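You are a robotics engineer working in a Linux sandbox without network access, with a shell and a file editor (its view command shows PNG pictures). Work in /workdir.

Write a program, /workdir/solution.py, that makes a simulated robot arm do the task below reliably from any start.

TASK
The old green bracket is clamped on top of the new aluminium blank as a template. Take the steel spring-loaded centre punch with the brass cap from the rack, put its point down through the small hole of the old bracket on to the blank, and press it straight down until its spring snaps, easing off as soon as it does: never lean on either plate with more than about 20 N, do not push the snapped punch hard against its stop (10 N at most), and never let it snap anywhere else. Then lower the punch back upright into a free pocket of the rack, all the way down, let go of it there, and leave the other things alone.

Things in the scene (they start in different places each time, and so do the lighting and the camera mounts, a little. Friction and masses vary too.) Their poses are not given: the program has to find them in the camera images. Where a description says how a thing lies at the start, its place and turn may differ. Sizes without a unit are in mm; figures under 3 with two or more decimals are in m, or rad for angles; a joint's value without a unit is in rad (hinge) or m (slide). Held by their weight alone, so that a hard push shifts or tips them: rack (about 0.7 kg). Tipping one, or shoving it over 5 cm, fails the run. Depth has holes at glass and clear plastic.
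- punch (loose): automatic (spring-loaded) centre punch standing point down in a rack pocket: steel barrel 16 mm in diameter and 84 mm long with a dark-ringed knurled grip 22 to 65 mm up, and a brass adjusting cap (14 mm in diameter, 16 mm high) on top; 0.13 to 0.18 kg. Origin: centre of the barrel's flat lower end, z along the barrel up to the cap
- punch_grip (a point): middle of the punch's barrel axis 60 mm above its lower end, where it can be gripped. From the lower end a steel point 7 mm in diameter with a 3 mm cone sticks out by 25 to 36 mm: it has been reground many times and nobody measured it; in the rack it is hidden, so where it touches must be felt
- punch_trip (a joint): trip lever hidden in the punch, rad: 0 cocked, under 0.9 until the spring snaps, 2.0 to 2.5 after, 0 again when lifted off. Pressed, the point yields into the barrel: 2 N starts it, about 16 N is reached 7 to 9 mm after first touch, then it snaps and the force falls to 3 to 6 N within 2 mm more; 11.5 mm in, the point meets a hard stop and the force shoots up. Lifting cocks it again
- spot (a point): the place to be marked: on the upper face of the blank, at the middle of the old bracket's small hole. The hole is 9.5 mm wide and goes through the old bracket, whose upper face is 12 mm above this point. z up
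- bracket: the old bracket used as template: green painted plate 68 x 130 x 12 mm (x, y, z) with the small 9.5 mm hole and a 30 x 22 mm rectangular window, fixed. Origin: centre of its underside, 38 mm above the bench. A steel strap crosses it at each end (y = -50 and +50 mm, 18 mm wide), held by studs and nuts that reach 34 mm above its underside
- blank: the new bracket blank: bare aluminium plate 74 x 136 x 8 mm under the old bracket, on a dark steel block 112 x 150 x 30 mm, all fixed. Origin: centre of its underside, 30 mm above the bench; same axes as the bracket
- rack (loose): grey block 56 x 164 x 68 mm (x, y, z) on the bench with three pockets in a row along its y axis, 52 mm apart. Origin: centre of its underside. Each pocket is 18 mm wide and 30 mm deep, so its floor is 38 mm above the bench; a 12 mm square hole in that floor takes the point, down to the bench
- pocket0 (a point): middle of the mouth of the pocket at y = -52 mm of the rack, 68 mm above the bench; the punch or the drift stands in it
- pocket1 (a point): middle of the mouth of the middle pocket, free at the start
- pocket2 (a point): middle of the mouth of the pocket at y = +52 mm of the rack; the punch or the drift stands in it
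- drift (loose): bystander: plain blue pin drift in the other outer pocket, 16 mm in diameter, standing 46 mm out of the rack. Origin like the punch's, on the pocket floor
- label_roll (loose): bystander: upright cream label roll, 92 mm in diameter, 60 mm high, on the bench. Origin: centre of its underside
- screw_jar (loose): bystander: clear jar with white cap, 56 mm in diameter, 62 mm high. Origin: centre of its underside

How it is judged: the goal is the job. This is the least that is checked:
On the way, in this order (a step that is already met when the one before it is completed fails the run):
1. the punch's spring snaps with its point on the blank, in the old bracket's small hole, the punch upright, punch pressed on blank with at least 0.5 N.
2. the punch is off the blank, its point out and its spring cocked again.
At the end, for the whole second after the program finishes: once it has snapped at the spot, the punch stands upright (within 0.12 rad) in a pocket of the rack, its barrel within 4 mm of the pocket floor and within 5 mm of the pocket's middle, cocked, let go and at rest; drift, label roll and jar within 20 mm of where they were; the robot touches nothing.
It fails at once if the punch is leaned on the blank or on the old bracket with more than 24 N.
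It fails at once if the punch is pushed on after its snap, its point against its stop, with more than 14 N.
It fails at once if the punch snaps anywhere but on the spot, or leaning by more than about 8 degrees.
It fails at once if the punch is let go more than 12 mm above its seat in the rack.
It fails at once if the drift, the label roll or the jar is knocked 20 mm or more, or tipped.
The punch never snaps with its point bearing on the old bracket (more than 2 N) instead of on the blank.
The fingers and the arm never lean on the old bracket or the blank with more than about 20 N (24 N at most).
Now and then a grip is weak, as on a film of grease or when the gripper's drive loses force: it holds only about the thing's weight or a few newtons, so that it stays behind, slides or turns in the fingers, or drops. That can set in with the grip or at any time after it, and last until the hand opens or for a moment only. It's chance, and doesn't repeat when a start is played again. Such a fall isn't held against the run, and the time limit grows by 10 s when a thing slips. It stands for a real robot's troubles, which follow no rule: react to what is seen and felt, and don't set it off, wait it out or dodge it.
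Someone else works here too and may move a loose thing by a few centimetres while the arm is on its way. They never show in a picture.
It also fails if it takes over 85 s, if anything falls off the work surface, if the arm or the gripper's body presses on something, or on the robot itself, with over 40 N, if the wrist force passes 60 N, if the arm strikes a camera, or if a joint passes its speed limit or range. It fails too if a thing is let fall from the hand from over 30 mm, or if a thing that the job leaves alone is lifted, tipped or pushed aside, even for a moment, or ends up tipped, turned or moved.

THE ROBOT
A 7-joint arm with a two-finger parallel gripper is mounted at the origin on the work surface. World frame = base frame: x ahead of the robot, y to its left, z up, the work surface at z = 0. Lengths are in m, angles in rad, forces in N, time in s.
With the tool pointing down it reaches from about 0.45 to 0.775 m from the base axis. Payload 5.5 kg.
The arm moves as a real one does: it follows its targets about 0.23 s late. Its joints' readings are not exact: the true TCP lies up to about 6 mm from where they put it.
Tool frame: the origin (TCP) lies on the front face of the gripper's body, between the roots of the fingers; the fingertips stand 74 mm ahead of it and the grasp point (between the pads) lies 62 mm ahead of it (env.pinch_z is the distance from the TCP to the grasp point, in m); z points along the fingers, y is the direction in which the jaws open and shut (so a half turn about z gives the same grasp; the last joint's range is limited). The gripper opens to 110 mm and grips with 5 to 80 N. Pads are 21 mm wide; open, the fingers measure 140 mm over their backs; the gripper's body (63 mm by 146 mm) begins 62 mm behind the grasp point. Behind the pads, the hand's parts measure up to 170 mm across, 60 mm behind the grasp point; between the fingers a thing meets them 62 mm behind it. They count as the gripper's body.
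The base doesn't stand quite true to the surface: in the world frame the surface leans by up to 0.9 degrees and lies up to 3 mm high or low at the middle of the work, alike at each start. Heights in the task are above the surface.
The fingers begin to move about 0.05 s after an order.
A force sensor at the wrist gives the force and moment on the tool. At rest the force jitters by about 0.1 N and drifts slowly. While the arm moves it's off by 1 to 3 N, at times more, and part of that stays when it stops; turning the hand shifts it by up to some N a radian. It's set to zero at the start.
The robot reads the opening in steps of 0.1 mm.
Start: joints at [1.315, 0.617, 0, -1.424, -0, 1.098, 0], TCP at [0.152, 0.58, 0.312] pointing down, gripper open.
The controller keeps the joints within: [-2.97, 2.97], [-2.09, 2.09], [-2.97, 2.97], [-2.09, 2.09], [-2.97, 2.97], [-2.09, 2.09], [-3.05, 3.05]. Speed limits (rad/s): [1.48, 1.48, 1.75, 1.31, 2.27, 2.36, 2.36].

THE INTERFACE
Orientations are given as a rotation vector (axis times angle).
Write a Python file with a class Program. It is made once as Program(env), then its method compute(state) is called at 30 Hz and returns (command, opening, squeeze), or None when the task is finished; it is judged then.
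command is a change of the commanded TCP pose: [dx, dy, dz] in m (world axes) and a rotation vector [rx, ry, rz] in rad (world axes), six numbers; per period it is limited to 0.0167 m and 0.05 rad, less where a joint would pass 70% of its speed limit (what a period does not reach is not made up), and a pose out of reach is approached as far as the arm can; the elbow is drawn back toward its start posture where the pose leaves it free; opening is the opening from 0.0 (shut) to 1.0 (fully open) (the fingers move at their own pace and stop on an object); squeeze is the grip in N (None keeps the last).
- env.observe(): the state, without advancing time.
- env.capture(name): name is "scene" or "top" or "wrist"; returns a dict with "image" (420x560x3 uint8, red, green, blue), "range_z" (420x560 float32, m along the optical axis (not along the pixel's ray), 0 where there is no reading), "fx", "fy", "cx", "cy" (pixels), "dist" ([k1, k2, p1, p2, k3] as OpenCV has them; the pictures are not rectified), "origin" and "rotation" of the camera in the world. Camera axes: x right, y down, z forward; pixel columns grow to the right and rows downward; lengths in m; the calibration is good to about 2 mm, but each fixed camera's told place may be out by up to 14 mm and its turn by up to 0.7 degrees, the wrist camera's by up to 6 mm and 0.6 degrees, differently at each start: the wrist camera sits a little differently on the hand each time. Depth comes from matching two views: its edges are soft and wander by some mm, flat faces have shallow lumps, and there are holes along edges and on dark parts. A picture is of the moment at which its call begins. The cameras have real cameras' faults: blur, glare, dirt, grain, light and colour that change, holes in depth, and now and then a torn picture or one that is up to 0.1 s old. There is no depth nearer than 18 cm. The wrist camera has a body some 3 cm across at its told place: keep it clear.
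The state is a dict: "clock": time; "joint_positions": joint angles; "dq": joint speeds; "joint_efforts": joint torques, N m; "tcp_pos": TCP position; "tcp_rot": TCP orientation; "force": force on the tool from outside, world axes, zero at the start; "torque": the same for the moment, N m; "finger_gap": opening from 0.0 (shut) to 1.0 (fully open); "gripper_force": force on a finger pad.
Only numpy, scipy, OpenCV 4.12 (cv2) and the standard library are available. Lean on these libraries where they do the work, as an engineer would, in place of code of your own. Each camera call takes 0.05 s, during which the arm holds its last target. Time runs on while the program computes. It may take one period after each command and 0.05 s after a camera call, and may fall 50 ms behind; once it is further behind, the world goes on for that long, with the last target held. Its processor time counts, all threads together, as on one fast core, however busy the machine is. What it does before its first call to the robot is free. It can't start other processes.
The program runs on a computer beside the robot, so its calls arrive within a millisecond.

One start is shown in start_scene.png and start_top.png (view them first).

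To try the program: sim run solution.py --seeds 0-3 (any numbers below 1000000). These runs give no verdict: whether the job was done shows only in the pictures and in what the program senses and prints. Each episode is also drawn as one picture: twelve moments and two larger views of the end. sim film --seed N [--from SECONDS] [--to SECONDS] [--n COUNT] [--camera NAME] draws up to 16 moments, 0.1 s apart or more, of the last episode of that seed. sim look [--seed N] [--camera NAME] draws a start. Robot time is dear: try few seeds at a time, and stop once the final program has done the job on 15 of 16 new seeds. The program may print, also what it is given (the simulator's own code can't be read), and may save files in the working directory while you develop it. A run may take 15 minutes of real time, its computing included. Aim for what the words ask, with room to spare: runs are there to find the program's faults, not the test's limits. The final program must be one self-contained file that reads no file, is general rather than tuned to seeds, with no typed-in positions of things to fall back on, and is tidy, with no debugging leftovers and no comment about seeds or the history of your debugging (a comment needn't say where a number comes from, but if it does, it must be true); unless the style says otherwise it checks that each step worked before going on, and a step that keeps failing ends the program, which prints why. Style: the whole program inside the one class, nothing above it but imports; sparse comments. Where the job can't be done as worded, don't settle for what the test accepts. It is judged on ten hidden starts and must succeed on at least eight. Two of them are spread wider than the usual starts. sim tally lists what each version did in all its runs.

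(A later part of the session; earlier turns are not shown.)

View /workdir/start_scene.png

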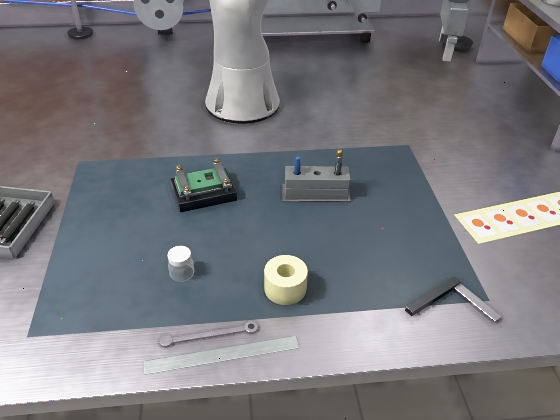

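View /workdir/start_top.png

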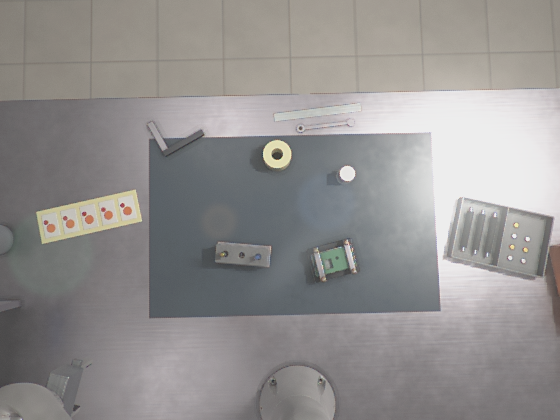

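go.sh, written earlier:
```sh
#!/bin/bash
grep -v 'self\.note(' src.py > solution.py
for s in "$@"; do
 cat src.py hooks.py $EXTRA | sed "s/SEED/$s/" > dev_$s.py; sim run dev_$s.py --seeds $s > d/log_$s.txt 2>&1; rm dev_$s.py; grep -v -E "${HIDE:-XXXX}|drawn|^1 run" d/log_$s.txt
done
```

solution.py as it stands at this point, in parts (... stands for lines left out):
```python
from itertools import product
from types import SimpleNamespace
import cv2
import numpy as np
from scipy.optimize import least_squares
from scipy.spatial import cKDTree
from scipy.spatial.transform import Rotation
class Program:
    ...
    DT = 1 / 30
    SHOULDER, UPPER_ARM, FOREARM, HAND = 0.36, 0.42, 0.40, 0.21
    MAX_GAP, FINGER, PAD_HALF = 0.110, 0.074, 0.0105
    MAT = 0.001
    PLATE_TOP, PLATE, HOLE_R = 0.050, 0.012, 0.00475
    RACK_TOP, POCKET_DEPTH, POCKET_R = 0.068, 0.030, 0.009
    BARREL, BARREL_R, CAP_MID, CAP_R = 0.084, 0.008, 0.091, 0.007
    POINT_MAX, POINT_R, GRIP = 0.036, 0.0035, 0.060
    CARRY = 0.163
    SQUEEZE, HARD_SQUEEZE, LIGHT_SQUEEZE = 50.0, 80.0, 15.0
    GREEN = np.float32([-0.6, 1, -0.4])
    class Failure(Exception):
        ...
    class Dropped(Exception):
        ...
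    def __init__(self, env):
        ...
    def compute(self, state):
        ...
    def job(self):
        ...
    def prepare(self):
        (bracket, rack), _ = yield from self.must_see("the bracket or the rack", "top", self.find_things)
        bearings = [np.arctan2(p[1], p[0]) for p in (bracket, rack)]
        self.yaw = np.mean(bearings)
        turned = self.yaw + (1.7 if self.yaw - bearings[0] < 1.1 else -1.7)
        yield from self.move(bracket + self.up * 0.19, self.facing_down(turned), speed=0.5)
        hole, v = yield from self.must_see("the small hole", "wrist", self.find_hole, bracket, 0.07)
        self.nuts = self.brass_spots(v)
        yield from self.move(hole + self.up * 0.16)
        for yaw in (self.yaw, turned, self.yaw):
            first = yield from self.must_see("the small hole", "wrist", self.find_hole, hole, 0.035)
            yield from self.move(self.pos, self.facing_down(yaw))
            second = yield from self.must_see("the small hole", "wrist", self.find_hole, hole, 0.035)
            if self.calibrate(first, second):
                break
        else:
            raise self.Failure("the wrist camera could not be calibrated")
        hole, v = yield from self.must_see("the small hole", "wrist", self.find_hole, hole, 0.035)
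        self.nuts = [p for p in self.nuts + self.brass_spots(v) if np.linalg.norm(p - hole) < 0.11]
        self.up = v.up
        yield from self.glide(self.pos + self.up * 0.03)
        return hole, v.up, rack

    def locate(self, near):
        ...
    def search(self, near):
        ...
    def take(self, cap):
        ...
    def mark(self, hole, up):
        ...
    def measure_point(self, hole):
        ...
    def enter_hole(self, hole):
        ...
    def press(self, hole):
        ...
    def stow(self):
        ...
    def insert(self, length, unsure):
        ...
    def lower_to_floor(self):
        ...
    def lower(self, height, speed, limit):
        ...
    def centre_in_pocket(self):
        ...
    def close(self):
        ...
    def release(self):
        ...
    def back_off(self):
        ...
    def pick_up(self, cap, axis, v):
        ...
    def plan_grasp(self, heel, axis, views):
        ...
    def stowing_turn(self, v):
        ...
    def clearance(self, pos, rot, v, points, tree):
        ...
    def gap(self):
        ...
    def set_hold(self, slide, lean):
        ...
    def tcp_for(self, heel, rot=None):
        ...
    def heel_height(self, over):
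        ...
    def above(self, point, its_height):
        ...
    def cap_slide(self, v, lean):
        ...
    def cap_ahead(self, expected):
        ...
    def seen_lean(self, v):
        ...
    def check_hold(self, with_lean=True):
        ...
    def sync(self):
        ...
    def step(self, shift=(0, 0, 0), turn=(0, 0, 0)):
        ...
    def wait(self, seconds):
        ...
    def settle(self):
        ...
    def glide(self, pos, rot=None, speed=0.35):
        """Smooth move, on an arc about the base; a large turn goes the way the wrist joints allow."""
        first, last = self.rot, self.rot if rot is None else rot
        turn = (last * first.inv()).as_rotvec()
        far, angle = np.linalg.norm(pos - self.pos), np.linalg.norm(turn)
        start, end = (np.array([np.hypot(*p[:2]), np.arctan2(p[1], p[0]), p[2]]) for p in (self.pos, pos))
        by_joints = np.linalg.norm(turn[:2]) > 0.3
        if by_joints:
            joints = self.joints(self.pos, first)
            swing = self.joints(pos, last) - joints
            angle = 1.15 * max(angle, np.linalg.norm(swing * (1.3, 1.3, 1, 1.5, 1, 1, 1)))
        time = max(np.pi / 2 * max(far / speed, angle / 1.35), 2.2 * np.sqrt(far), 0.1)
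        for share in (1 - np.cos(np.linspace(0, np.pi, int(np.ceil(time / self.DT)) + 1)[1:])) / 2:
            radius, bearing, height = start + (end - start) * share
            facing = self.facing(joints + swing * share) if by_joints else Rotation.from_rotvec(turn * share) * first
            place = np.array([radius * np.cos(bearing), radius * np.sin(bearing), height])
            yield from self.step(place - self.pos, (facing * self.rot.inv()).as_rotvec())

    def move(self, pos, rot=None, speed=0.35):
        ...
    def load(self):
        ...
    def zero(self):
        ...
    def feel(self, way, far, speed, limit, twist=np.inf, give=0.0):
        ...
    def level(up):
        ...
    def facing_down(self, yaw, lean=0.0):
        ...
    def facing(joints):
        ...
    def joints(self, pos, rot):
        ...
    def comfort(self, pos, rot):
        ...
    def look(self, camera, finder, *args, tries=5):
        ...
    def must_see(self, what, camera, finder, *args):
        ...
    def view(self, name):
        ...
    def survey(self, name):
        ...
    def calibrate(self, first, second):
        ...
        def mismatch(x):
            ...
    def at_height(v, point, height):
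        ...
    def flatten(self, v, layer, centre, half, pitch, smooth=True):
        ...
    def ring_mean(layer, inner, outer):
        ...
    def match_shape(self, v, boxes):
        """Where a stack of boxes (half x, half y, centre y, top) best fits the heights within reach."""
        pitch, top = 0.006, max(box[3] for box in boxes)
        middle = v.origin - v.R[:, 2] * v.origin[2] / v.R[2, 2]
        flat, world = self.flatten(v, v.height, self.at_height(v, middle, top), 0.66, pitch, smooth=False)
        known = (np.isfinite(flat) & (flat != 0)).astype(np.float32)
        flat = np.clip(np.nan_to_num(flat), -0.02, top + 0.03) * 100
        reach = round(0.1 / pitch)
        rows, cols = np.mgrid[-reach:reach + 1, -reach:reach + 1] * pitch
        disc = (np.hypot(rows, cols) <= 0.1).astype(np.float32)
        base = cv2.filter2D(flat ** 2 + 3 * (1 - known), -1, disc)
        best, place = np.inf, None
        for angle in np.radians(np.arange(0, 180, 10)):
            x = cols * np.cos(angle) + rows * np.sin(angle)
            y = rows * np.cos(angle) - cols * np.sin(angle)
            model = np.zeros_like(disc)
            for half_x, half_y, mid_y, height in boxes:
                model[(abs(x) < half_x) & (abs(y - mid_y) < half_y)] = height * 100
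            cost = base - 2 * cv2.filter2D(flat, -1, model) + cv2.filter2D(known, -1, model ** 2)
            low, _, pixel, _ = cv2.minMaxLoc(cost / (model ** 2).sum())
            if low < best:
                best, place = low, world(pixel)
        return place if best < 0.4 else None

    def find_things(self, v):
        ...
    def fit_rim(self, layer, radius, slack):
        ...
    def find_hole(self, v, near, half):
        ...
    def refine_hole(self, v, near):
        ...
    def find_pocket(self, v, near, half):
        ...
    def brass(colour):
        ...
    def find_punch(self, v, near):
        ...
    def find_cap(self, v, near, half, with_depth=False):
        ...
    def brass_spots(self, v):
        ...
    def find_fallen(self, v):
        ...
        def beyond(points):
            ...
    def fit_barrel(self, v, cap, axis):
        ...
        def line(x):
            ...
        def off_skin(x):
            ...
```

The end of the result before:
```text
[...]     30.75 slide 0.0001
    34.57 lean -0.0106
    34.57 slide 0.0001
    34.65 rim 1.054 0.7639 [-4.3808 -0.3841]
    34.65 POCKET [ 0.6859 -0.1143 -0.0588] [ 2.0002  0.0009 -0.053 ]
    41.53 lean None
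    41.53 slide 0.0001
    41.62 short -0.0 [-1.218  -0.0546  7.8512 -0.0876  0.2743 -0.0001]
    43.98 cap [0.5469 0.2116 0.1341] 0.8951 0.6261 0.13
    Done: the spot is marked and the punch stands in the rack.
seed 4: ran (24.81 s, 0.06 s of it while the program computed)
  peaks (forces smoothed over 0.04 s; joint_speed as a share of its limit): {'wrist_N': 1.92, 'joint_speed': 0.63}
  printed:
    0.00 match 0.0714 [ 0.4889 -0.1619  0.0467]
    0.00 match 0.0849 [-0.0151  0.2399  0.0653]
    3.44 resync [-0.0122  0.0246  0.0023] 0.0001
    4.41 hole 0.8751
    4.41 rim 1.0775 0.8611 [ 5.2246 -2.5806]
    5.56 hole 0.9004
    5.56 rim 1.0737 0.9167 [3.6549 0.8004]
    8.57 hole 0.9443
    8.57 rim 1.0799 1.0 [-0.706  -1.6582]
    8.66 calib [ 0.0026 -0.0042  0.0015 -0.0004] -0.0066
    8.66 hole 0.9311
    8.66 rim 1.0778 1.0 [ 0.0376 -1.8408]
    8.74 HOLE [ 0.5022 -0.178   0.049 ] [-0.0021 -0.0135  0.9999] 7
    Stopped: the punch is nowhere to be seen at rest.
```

```bash
cd /workdir; python3 - <<'E'
s=open('src.py').read()
s=s.replace("base = cv2.filter2D(flat ** 2 + 3 * (1 - known), -1, disc)","""base = cv2.filter2D(flat ** 2 + 3 * (1 - known), -1, disc)
        ahead = world((0, 0))[0] + np.arange(len(flat)) * pitch
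        base[:, ahead < 0.2] = 1e9""")
s=s.replace("cv2.filter2D(known, -1, model ** 2)","cv2.filter2D(0.5 + known / 2, -1, model ** 2)")
s=s.replace("best fits the heights within reach","best fits the heights ahead of the robot")
s=s.replace("""        far, angle = np.linalg.norm(pos - self.pos), np.linalg.norm(turn)
        start, end = (np.array([np.hypot(*p[:2]), np.arctan2(p[1], p[0]), p[2]]) for p in (self.pos, pos))
""","""        start, end = (np.array([np.hypot(*p[:2]), np.arctan2(p[1], p[0]), p[2]]) for p in (self.pos, pos))
        far, angle = np.linalg.norm((end - start) * (1, max(start[0], end[0]), 1)), np.linalg.norm(turn)
""").replace("speed=0.5)","speed=0.48)")
open('src.py','w').write(s)
E
cat > off.py <<'E'
import pickle,numpy as np,importlib.util
from types import SimpleNamespace
from src import Program
np.set_printoptions(precision=4,suppress=True,linewidth=200)
class Off(Program):
    def __init__(s): super().__init__(SimpleNamespace(pinch_z=.0615))
    def note(s,*a): print('  ',*a)
    def view(s,n): return SimpleNamespace(**s.cur)
    def at(s,v): s.cur=v; return s.survey('x')
def load(k): return pickle.load(open(f'd/run_{k}.pkl','rb'))
E
python3 -c "
from off import *
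p=Off()
for k in range(5): p.find_things(p.at(load(k)['views'][0]))"
HIDE='match|hole |rim |lean None' ./go.sh 2 4 5 6 7
```

```text
   match 0.061546020209789276 [ 0.5727 -0.1607  0.0644]
   match 0.1475052833557129 [0.5908 0.2891 0.0805]
   match 0.08342596143484116 [ 0.625  -0.0831  0.0486]
   match 0.16778869926929474 [0.607  0.2107 0.065 ]
   match 0.07790489494800568 [ 0.4106 -0.2695  0.0668]
   match 0.1401662975549698 [0.4466 0.1563 0.084 ]
   match 0.0783514752984047 [ 0.5283 -0.2508  0.0622]
   match 0.10388313978910446 [0.5283 0.1511 0.0744]
   match 0.07799692451953888 [ 0.4889 -0.1619  0.0467]
   match 0.12028734385967255 [0.4589 0.1919 0.0623]
seed 2: ran (46.9 s)
  peaks (forces smoothed over 0.04 s; joint_speed as a share of its limit): {'wrist_N': 14.74, 'joint_speed': 0.5}
  printed:
    8.90 calib [-0.0049 -0.0019 -0.0037 -0.0006] -0.0002
    8.98 HOLE [ 0.4061 -0.2876  0.0473] [-0.0029 -0.0131  0.9999] 7
    12.12 cap [0.4575 0.2041 0.134 ] 0.845 0.5293 0.13
    13.43 cap [0.4577 0.2039 0.1338] 0.9549 0.0 0.13
    14.63 ahead 0.035 0.0356
    15.75 ahead 0.0 0.0006
    16.12 closed 0.0151 49.9971
    16.20 ahead 0.0 0.0005
    16.97 slide 0.0
    18.45 lean 0.0038
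    18.45 slide 0.0001
    21.80 lean 0.0032
    21.80 slide 0.0001
    23.12 lean 0.0058
    23.12 slide 0.0
    23.28 HOLE2 [-0.0481 -0.3137  0.1392]
    24.75 length 0.0322
    31.15 snap -0.0004 0.0099 16.6334 9.538
    31.42 rest 4.8322 0.0105 [ 0.1061  0.0117 -0.0193]
    31.42 slide 0.0
    35.83 lean 0.0057
    35.83 slide 0.0001
    35.92 POCKET [ 0.3433 -0.1203  0.3118] [ 0.9985 -0.0049  0.3167]
    43.03 slide 0.0001
    43.12 short -0.0005 [-1.5827 -1.2083 10.7579 -0.1846  0.3082  0.0079]
    45.52 cap [0.458  0.2033 0.134 ] 0.947 0.5633 0.13
    Done: the spot is marked and the punch stands in the rack.
seed 4: stopped at 88.18 s: the program stopped with an error, or used up its computing time (88.18 s, 0.06 s of it while the program computed)
  peaks (forces smoothed over 0.04 s; joint_speed as a share of its limit): {'wrist_N': 15.98, 'joint_speed': 0.52}
  printed:
    Traceback (most recent call last):
      File "/workdir/dev_4.py", line 951, in compute
        if r is None: s.dump()
                      ~~~~~~^^
      File "/workdir/dev_4.py", line 946, in dump
        pickle.dump(s.L,open('d/run_4.pkl','wb'))
        ~~~~~~~~~~~^^^^^^^^^^^^^^^^^^^^^^^^^^^^^^
    OSError: [Errno 27] File too large
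    8.19 calib [ 0.0021 -0.0042  0.0014 -0.0003] -0.0068
    8.28 HOLE [ 0.5021 -0.178   0.0492] [-0.0018 -0.014   0.9999] 7
    11.07 cap [0.4484 0.1414 0.1327] 0.9606 0.484 0.13
    12.43 cap [0.4481 0.142  0.1328] 0.9642 0.0 0.13
    13.62 ahead 0.035 0.0357
    14.74 ahead 0.0 0.0002
    15.11 closed 0.0151 49.9979
    15.19 ahead 0.0 -0.0
    15.96 slide 0.0099
    16.04 slide 0.01
    The punch has moved in the fingers: 10.0 mm out, leaning 0.0 deg.
    The punch did not come along; gripping again.
    18.79 cap [0.448  0.1416 0.1326] 0.9185 0.5783 0.13
    20.04 cap [0.4483 0.1418 0.1329] 0.9666 0.0 0.13
    21.24 ahead 0.035 0.0354
    22.36 ahead 0.0 -0.0
    22.73 closed 0.0151 49.999
    22.81 ahead 0.0 -0.0002
    23.57 slide 0.0001
    25.06 lean -0.0135
    25.06 slide 0.0001
    27.34 lean -0.0109
    27.34 slide 0.0001
    28.66 lean -0.011
    28.66 slide 0.0
    28.82 HOLE2 [ 0.1911 -0.3025  0.1071]
    30.02 length 0.0346
    34.76 giveup -0.0006 0.0057 7.3059 6.5056
    The punch did not snap; lifting it off.
    35.76 lean -0.0072
    35.76 slide -0.0035
    35.84 lean -0.0075
    35.84 slide -0.0035
    The punch has moved in the fingers: -3.5 mm out, leaning 0.0 deg.
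    36.73 lean -0.0131
    36.73 slide -0.0035
    36.89 HOLE2 [-0.0382 -0.1555  0.0301]
    38.12 length 0.0344
    43.29 giveup -0.0005 0.0073 10.2118 9.1675
    The punch did not snap; lifting it off.
    47.12 lean 0.0006
    47.12 slide -0.0072
    47.21 lean -0.0071
    47.21 slide -0.0072
    The punch has moved in the fingers: -7.2 mm out, leaning 0.0 deg.
    47.29 POCKET [ 0.7344  0.0837 -0.1586] [ 1.0005  0.0024 -0.1591]
    54.61 slide -0.0074
    54.69 short -0.0007 [-0.5861  0.1108  4.8624 -0.0496  0.0601  0.0031]
    57.16 cap [0.4485 0.1414 0.1327] 0.9312 0.5822 0.13
    58.41 cap [0.4485 0.1415 0.1329] 0.9726 0.0 0.13
    59.61 ahead 0.035 0.0356
    60.73 ahead 0.0 0.0001
    61.09 closed 0.0151 49.999
    61.17 ahead 0.0 -0.0001
    61.94 slide 0.0
    63.42 lean -0.0139
    63.42 slide 0.0001
    65.71 lean -0.0107
    65.71 slide 0.0001
    67.03 lean -0.0116
    67.03 slide 0.0001
    67.19 HOLE2 [ 0.199  -0.3018  0.1247]
    68.36 length 0.0348
    74.89 snap -0.0003 0.0099 16.7806 9.5564
    75.16 rest 4.5255 0.0106 [ 0.0186  0.0966 -0.0006]
    75.16 slide 0.0001
    78.51 lean -0.013
    78.51 slide 0.0001
    78.59 POCKET [ 0.5108  0.3713 -0.1655] [ 1.0005  1.0024 -0.1548]
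    85.61 slide 0.0002
    85.69 short -0.0 [-1.6062 -0.2412 12.8472 -0.1208  0.3842  0.0002]
    88.09 cap [0.449  0.1415 0.1326] 0.9361 0.6014 0.13
    Done: the spot is marked and the punch stands in the rack.
seed 5: ran (43.8 s)
  peaks (forces smoothed over 0.04 s; joint_speed as a share of its limit): {'wrist_N': 14.84, 'joint_speed': 0.53}
  printed:
    7.90 calib [-0.0005 -0.0011  0.0041  0.0008] -0.0042
    7.98 HOLE [ 0.5577 -0.153   0.049 ] [-0.0022 -0.014   0.9999] 8
    10.72 cap [0.4997 0.2189 0.1331] 0.9756 0.627 0.13
    12.07 cap [0.499  0.2187 0.1335] 1.0087 0.0 0.13
    13.27 ahead 0.035 0.0352
    14.38 ahead 0.0 -0.0005
    14.75 closed 0.0151 49.9971
    14.83 ahead 0.0 -0.0006
    15.60 slide -0.0001
    17.08 lean -0.0111
    17.08 slide 0.0001
    19.57 lean -0.01
    19.57 slide -0.0001
    20.88 lean -0.0123
    20.88 slide -0.0001
    21.05 HOLE2 [ 0.18   -0.3563  0.0941]
    22.78 length 0.0298
    29.25 snap -0.0005 0.0099 16.5787 9.6198
    29.52 rest 4.6476 0.0106 [0.0484 0.0631 0.015 ]
    29.52 slide 0.0
    33.07 lean -0.0102
    33.07 slide 0.0
    33.15 POCKET [ 0.5293 -0.0124 -0.2635] [ 1.0008  1.0039 -0.2464]
    39.97 slide 0.0001
    40.05 short 0.0001 [-1.6908 -0.9417 10.2155 -0.1887  0.3277 -0.0041]
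    42.42 cap [0.4995 0.2181 0.1332] 0.9902 0.5793 0.13
    Done: the spot is marked and the punch stands in the rack.
seed 6: stopped at 68.80 s: the force at the wrist passed 60 N (68.8 s, 0.09 s of it while the program computed)
  peaks (forces smoothed over 0.04 s; joint_speed as a share of its limit): {'wrist_N': 62.24, 'joint_speed': 0.57}
  printed:
    8.39 calib [ 0.0034 -0.0043  0.0007  0.0011] 0.0042
    8.47 HOLE [ 0.5164 -0.187   0.0495] [-0.0018 -0.0136  0.9999] 6
    11.57 cap [0.5619 0.2896 0.1363] 0.7057 0.727 0.13
    11.57 cap [0.5615 0.2898 0.1363] 0.6057 0.7849 0.2
    11.57 cap [0.5625 0.289  0.1363] 0.8556 0.5796 0.08
    12.93 cap [0.5599 0.2893 0.1361] 0.5246 0.0 0.08
    13.01 cap [0.5599 0.2893 0.1361] 0.538 0.0 0.08
    13.09 cap [0.5609 0.2895 0.1361] 0.5112 0.0 0.13
    13.09 cap [0.5623 0.2891 0.1361] 0.8115 0.0 0.08
    14.29 ahead 0.035 None
    14.38 ahead 0.035 None
    14.46 ahead 0.035 None
    16.02 cap [0.5608 0.2886 0.1363] 0.5667 0.7727 0.13
    16.02 cap [0.5612 0.2888 0.1363] 0.6881 0.7129 0.08
    16.11 cap [0.5607 0.2886 0.1363] 0.5654 0.7929 0.13
    16.11 cap [0.5612 0.2887 0.1363] 0.6931 0.7198 0.08
    17.62 cap [0.5636 0.2884 0.1367] 0.8887 0.006 0.13
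    17.62 cap [0.5622 0.2885 0.1367] 0.6102 0.0085 0.2
    17.62 cap [0.5636 0.2884 0.1367] 0.9544 0.0055 0.08
    17.62 fallen? [0.7677 0.071  0.0317] 0.35 [-0.5221  0.3263  0.788 ]
    17.62 fallen? [0.5641 0.2888 0.1339] 0.6278 [-0.0182  0.1029  0.9945]
    17.62 barrel [0.563  0.2916 0.1336] [-0.0438  0.1334  0.9901] 0.1259 0.9881 0.0019 583
    17.91 cap [0.5634 0.2884 0.1367] 0.8894 0.005 0.13
    17.91 cap [0.5623 0.2886 0.1366] 0.6536 0.0066 0.2
    17.91 cap [0.5635 0.2884 0.1367] 0.9504 0.0047 0.08
    17.91 fallen? [0.7671 0.0782 0.0232] 0.35 [-0.9879  0.1388  0.0698]
    17.91 fallen? [0.769  0.0699 0.0412] 0.3739 [ 0.1545  0.4755 -0.866 ]
    17.91 fallen? [0.5636 0.2888 0.1345] 0.6493 [ 0.0585 -0.0867  0.9945]
    17.91 barrel [0.564  0.2843 0.1341] [ 0.0285 -0.1597  0.9868] 0.1265 0.9889 0.0016 436
    18.19 cap [0.5634 0.2884 0.1367] 0.8685 0.0021 0.13
    18.19 cap [0.5631 0.2884 0.1367] 0.7248 0.0023 0.2
    18.19 cap [0.5637 0.2885 0.1367] 0.945 0.0019 0.08
    18.19 fallen? [0.7679 0.0753 0.0207] 0.35 [-0.9403  0.1999  0.2756]
    18.19 fallen? [0.7694 0.0695 0.0375] 0.3547 [-0.1873  0.4636 -0.866 ]
    18.19 fallen? [0.564  0.2886 0.1338] 0.6375 [ 0.0458 -0.0939  0.9945]
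    18.19 barrel [0.5642 0.2844 0.1334] [ 0.0101 -0.1627  0.9866] 0.1258 0.9889 0.0016 475
    18.27 plan 0 0.06 0 [np.float64(0.5039804998747235), np.float64(0.5039804998747235)] 0.001
    24.81 hold [ 0.001  -0.      0.1215] 0.0
    25.18 closed 0.0149 79.9862
    29.51 lean 0.1551
    29.51 slide -0.0035
    29.59 lean 0.1593
    29.59 slide -0.0039
    The punch has moved in the fingers: -3.9 mm out, leaning 9.1 deg.
    29.68 POCKET [ 1.3007 -2.7204  0.0277] [ 1.9998 -2.0008  0.0407]
    36.76 slide -0.0035
    36.84 short 0.0014 [-1.2346 -1.0264  8.655  -0.192   0.1598 -0.0479]
    39.27 cap [0.5617 0.2852 0.1362] 0.579 0.7343 0.13
    39.27 cap [0.5621 0.2854 0.1362] 0.6747 0.7157 0.08
    39.36 cap [0.5617 0.2852 0.1362] 0.5834 0.7826 0.13
    39.36 cap [0.5626 0.2854 0.1362] 0.7175 0.7407 0.08
    39.36 fallen? [0.563  0.2854 0.1389] 0.6942 [-0.1022 -0.0217  0.9945]
    39.36 barrel [0.5622 0.2849 0.1388] [-0.0998 -0.0243  0.9947] 0.1316 0.9953 0.002 1128
    39.64 cap [0.5619 0.2853 0.1362] 0.6093 0.7917 0.13
    39.64 cap [0.5622 0.2853 0.1362] 0.6966 0.7143 0.08
    39.64 fallen? [0.5634 0.2854 0.1389] 0.6932 [-0.0323 -0.0994  0.9945]
    39.64 barrel [0.5629 0.2826 0.1386] [-0.0475 -0.1387  0.9892] 0.1314 0.9913 0.0016 954
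    39.92 cap [0.5618 0.2852 0.1362] 0.5918 0.7701 0.13
    39.92 cap [0.5622 0.2854 0.1362] 0.692 0.7184 0.08
    39.92 fallen? [0.5635 0.2855 0.1389] 0.6789 [-0.0182 -0.1029  0.9945]
    39.92 barrel [0.5634 0.2822 0.1386] [-0.0348 -0.1488  0.9882] 0.1314 0.9905 0.0016 908
    40.01 plan 0 0.06 0 [np.float64(0.4537641204540703), np.float64(0.4537641204540703)] 0.004
    46.14 hold [ 0.004  -0.      0.1215] -0.0
    46.58 closed 0.0157 6.3147
    50.27 cap [0.5616 0.286  0.1361] 0.5507 0.742 0.13
    50.27 cap [0.5621 0.2858 0.1361] 0.6618 0.7009 0.08
    50.27 fallen? [0.5629 0.2863 0.1389] 0.6906 [-0.0752 -0.0726  0.9945]
    50.27 barrel [0.5615 0.2836 0.1386] [-0.0904 -0.1093  0.9899] 0.1316 0.9917 0.0019 1076
    50.56 cap [0.5619 0.286  0.1361] 0.5806 0.7215 0.13
    50.56 cap [0.5622 0.2858 0.1361] 0.6637 0.6854 0.08
    50.56 fallen? [0.563  0.2862 0.1387] 0.6937 [-0.0458  0.0939  0.9945]
    50.56 barrel [0.5623 0.2884 0.1385] [-0.0578  0.1161  0.9916] 0.1313 0.9898 0.002 1130
    50.84 cap [0.5618 0.2861 0.1361] 0.5561 0.7685 0.13
    50.84 cap [0.5624 0.2858 0.1361] 0.6936 0.6684 0.08
    50.84 fallen? [0.5632 0.2865 0.1389] 0.6874 [-0.0392  0.0969  0.9945]
    50.84 barrel [0.5627 0.2885 0.1387] [-0.0514  0.1167  0.9918] 0.1315 0.9901 0.002 1118
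    50.92 plan 0 0.07 0 [np.float64(0.6295901526421628), np.float64(0.629590152642163)] 0.002
    57.49 hold [-0.002  -0.      0.1315] 0.0
    57.86 closed 0.0148 79.9755
    62.42 lean -0.2215
    62.42 slide 0.0177
    62.51 lean -0.2284
    62.51 slide 0.0179
    The punch has moved in the fingers: 17.9 mm out, leaning -13.1 deg.
    62.59 POCKET [-1.2705  1.1238 -0.0113] [0.     2.0001 0.0057]
    68.08 rub -0.0056 [ 1.9231  0.4653 15.3394  0.0189  0.2761  0.0136]
    68.21 slide -0.018
    68.29 slide -0.018
    68.38 slide -0.018
    68.46 slide -0.018
    The punch has moved in the fingers: -18.0 mm out, leaning -13.1 deg.
    68.54 short 0.0605 [0.5586 0.1251 5.4385 0.0105 0.1541 0.005 ]
seed 7: ran (15.07 s, 0.13 s of it while the program computed)
  peaks (forces smoothed over 0.04 s; joint_speed as a share of its limit): {'wrist_N': 1.35, 'joint_speed': 0.53}
  printed:
    7.95 calib [-0.002  -0.0075  0.0005 -0.0027] 0.0002
    8.03 HOLE [ 0.5417 -0.1254  0.0493] [-0.0018 -0.0141  0.9999] 7
    10.80 cap [0.52   0.1937 0.1331] 0.4475 0.85 0.13
    10.80 cap [0.5198 0.1945 0.1331] 0.6371 0.7479 0.08
    10.80 fallen? [0.5203 0.1943 0.1368] 0.6665 [-0.0458 -0.0939  0.9945]
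    10.80 barrel [0.5192 0.1947 0.1368] [-0.0529 -0.0751  0.9958] 0.1327 0.997 0.0019 1055
    11.08 cap [0.52   0.1937 0.1331] 0.442 0.8604 0.13
    11.08 cap [0.5198 0.1945 0.1331] 0.6389 0.7493 0.08
    11.08 fallen? [0.5203 0.1942 0.1366] 0.676 [-0.1035  0.0145  0.9945]
    11.08 barrel [0.5179 0.1978 0.1363] [-0.1384  0.0613  0.9885] 0.1322 0.9878 0.0021 1132
    11.37 cap [0.52   0.1938 0.1331] 0.4482 0.8571 0.13
    11.37 cap [0.5198 0.1945 0.1331] 0.6334 0.735 0.08
    11.37 fallen? [0.5204 0.1944 0.1368] 0.6818 [-0.0458 -0.0939  0.9945]
    11.37 barrel [0.5194 0.1948 0.1368] [-0.0523 -0.0774  0.9956] 0.1327 0.9969 0.0019 1023
    11.65 cap [0.52   0.1938 0.1331] 0.4409 0.8671 0.13
    11.65 cap [0.5198 0.1945 0.1331] 0.6346 0.7493 0.08
    11.65 fallen? [0.5203 0.1943 0.1367] 0.6785 [ 0.0182 -0.1029  0.9945]
    11.65 barrel [0.5211 0.1938 0.1367] [ 0.0239 -0.1096  0.9937] 0.1326 0.9952 0.0017 922
    11.93 cap [0.5199 0.1938 0.1331] 0.4284 0.8654 0.13
    11.93 cap [0.5198 0.1946 0.1331] 0.6408 0.7188 0.08
    11.93 fallen? [0.5202 0.1942 0.1367] 0.7058 [-0.0585 -0.0867  0.9945]
    11.93 barrel [0.5187 0.1947 0.1367] [-0.0747 -0.0645  0.9951] 0.1326 0.9962 0.0019 1081
    12.22 cap [0.52   0.1938 0.1331] 0.4333 0.8613 0.13
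    12.22 cap [0.5198 0.1945 0.1331] 0.6365 0.735 0.08
    12.22 fallen? [0.5203 0.1943 0.1367] 0.6926 [-0.1035  0.0145  0.9945]
    12.22 barrel [0.5176 0.1974 0.1364] [-0.1422  0.0557  0.9883] 0.1323 0.9876 0.002 1123
    12.50 cap [0.5199 0.1938 0.1331] 0.4339 0.8923 0.13
    12.50 cap [0.5198 0.1945 0.1331] 0.6383 0.7692 0.08
    12.50 fallen? [0.5203 0.1943 0.1368] 0.6586 [-0.0458 -0.0939  0.9945]
    12.50 barrel [0.5196 0.1951 0.1368] [-0.0488 -0.0698  0.9964] 0.1327 0.9975 0.0019 1035
    12.78 cap [0.5199 0.1938 0.1331] 0.4253 0.8696 0.13
    12.78 cap [0.5198 0.1946 0.1331] 0.641 0.7284 0.08
    12.78 fallen? [0.5202 0.1942 0.1367] 0.6535 [-0.1035  0.0145  0.9945]
    12.78 barrel [0.5182 0.1976 0.1365] [-0.1308  0.0636  0.9894] 0.1323 0.9886 0.0021 1120
    13.07 cap [0.52   0.1938 0.1331] 0.4377 0.8829 0.13
    13.07 cap [0.5198 0.1945 0.1331] 0.6382 0.8048 0.08
    13.07 fallen? [0.5203 0.1943 0.1368] 0.6934 [ 0.0109 -0.104   0.9945]
    13.07 barrel [0.5214 0.1937 0.1367] [ 0.0201 -0.1104  0.9937] 0.1326 0.9953 0.0016 935
    13.35 cap [0.5198 0.1938 0.1331] 0.4358 0.8433 0.13
    13.35 cap [0.5198 0.1946 0.1331] 0.6434 0.7325 0.08
    13.35 fallen? [0.5203 0.1943 0.1366] 0.6797 [-0.0458 -0.0939  0.9945]
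    13.35 barrel [0.5199 0.1946 0.1366] [-0.0438 -0.0767  0.9961] 0.1325 0.9973 0.0019 1036
    13.63 cap [0.52   0.1938 0.1331] 0.4432 0.8438 0.13
    13.63 cap [0.5198 0.1946 0.1331] 0.642 0.738 0.08
    13.63 fallen? [0.5202 0.1943 0.1368] 0.6668 [ 0.0036 -0.1045  0.9945]
    13.63 barrel [0.5209 0.1943 0.1368] [ 0.0084 -0.0979  0.9952] 0.1327 0.9966 0.0017 949
    Stopped: the punch is not standing in the rack.
```

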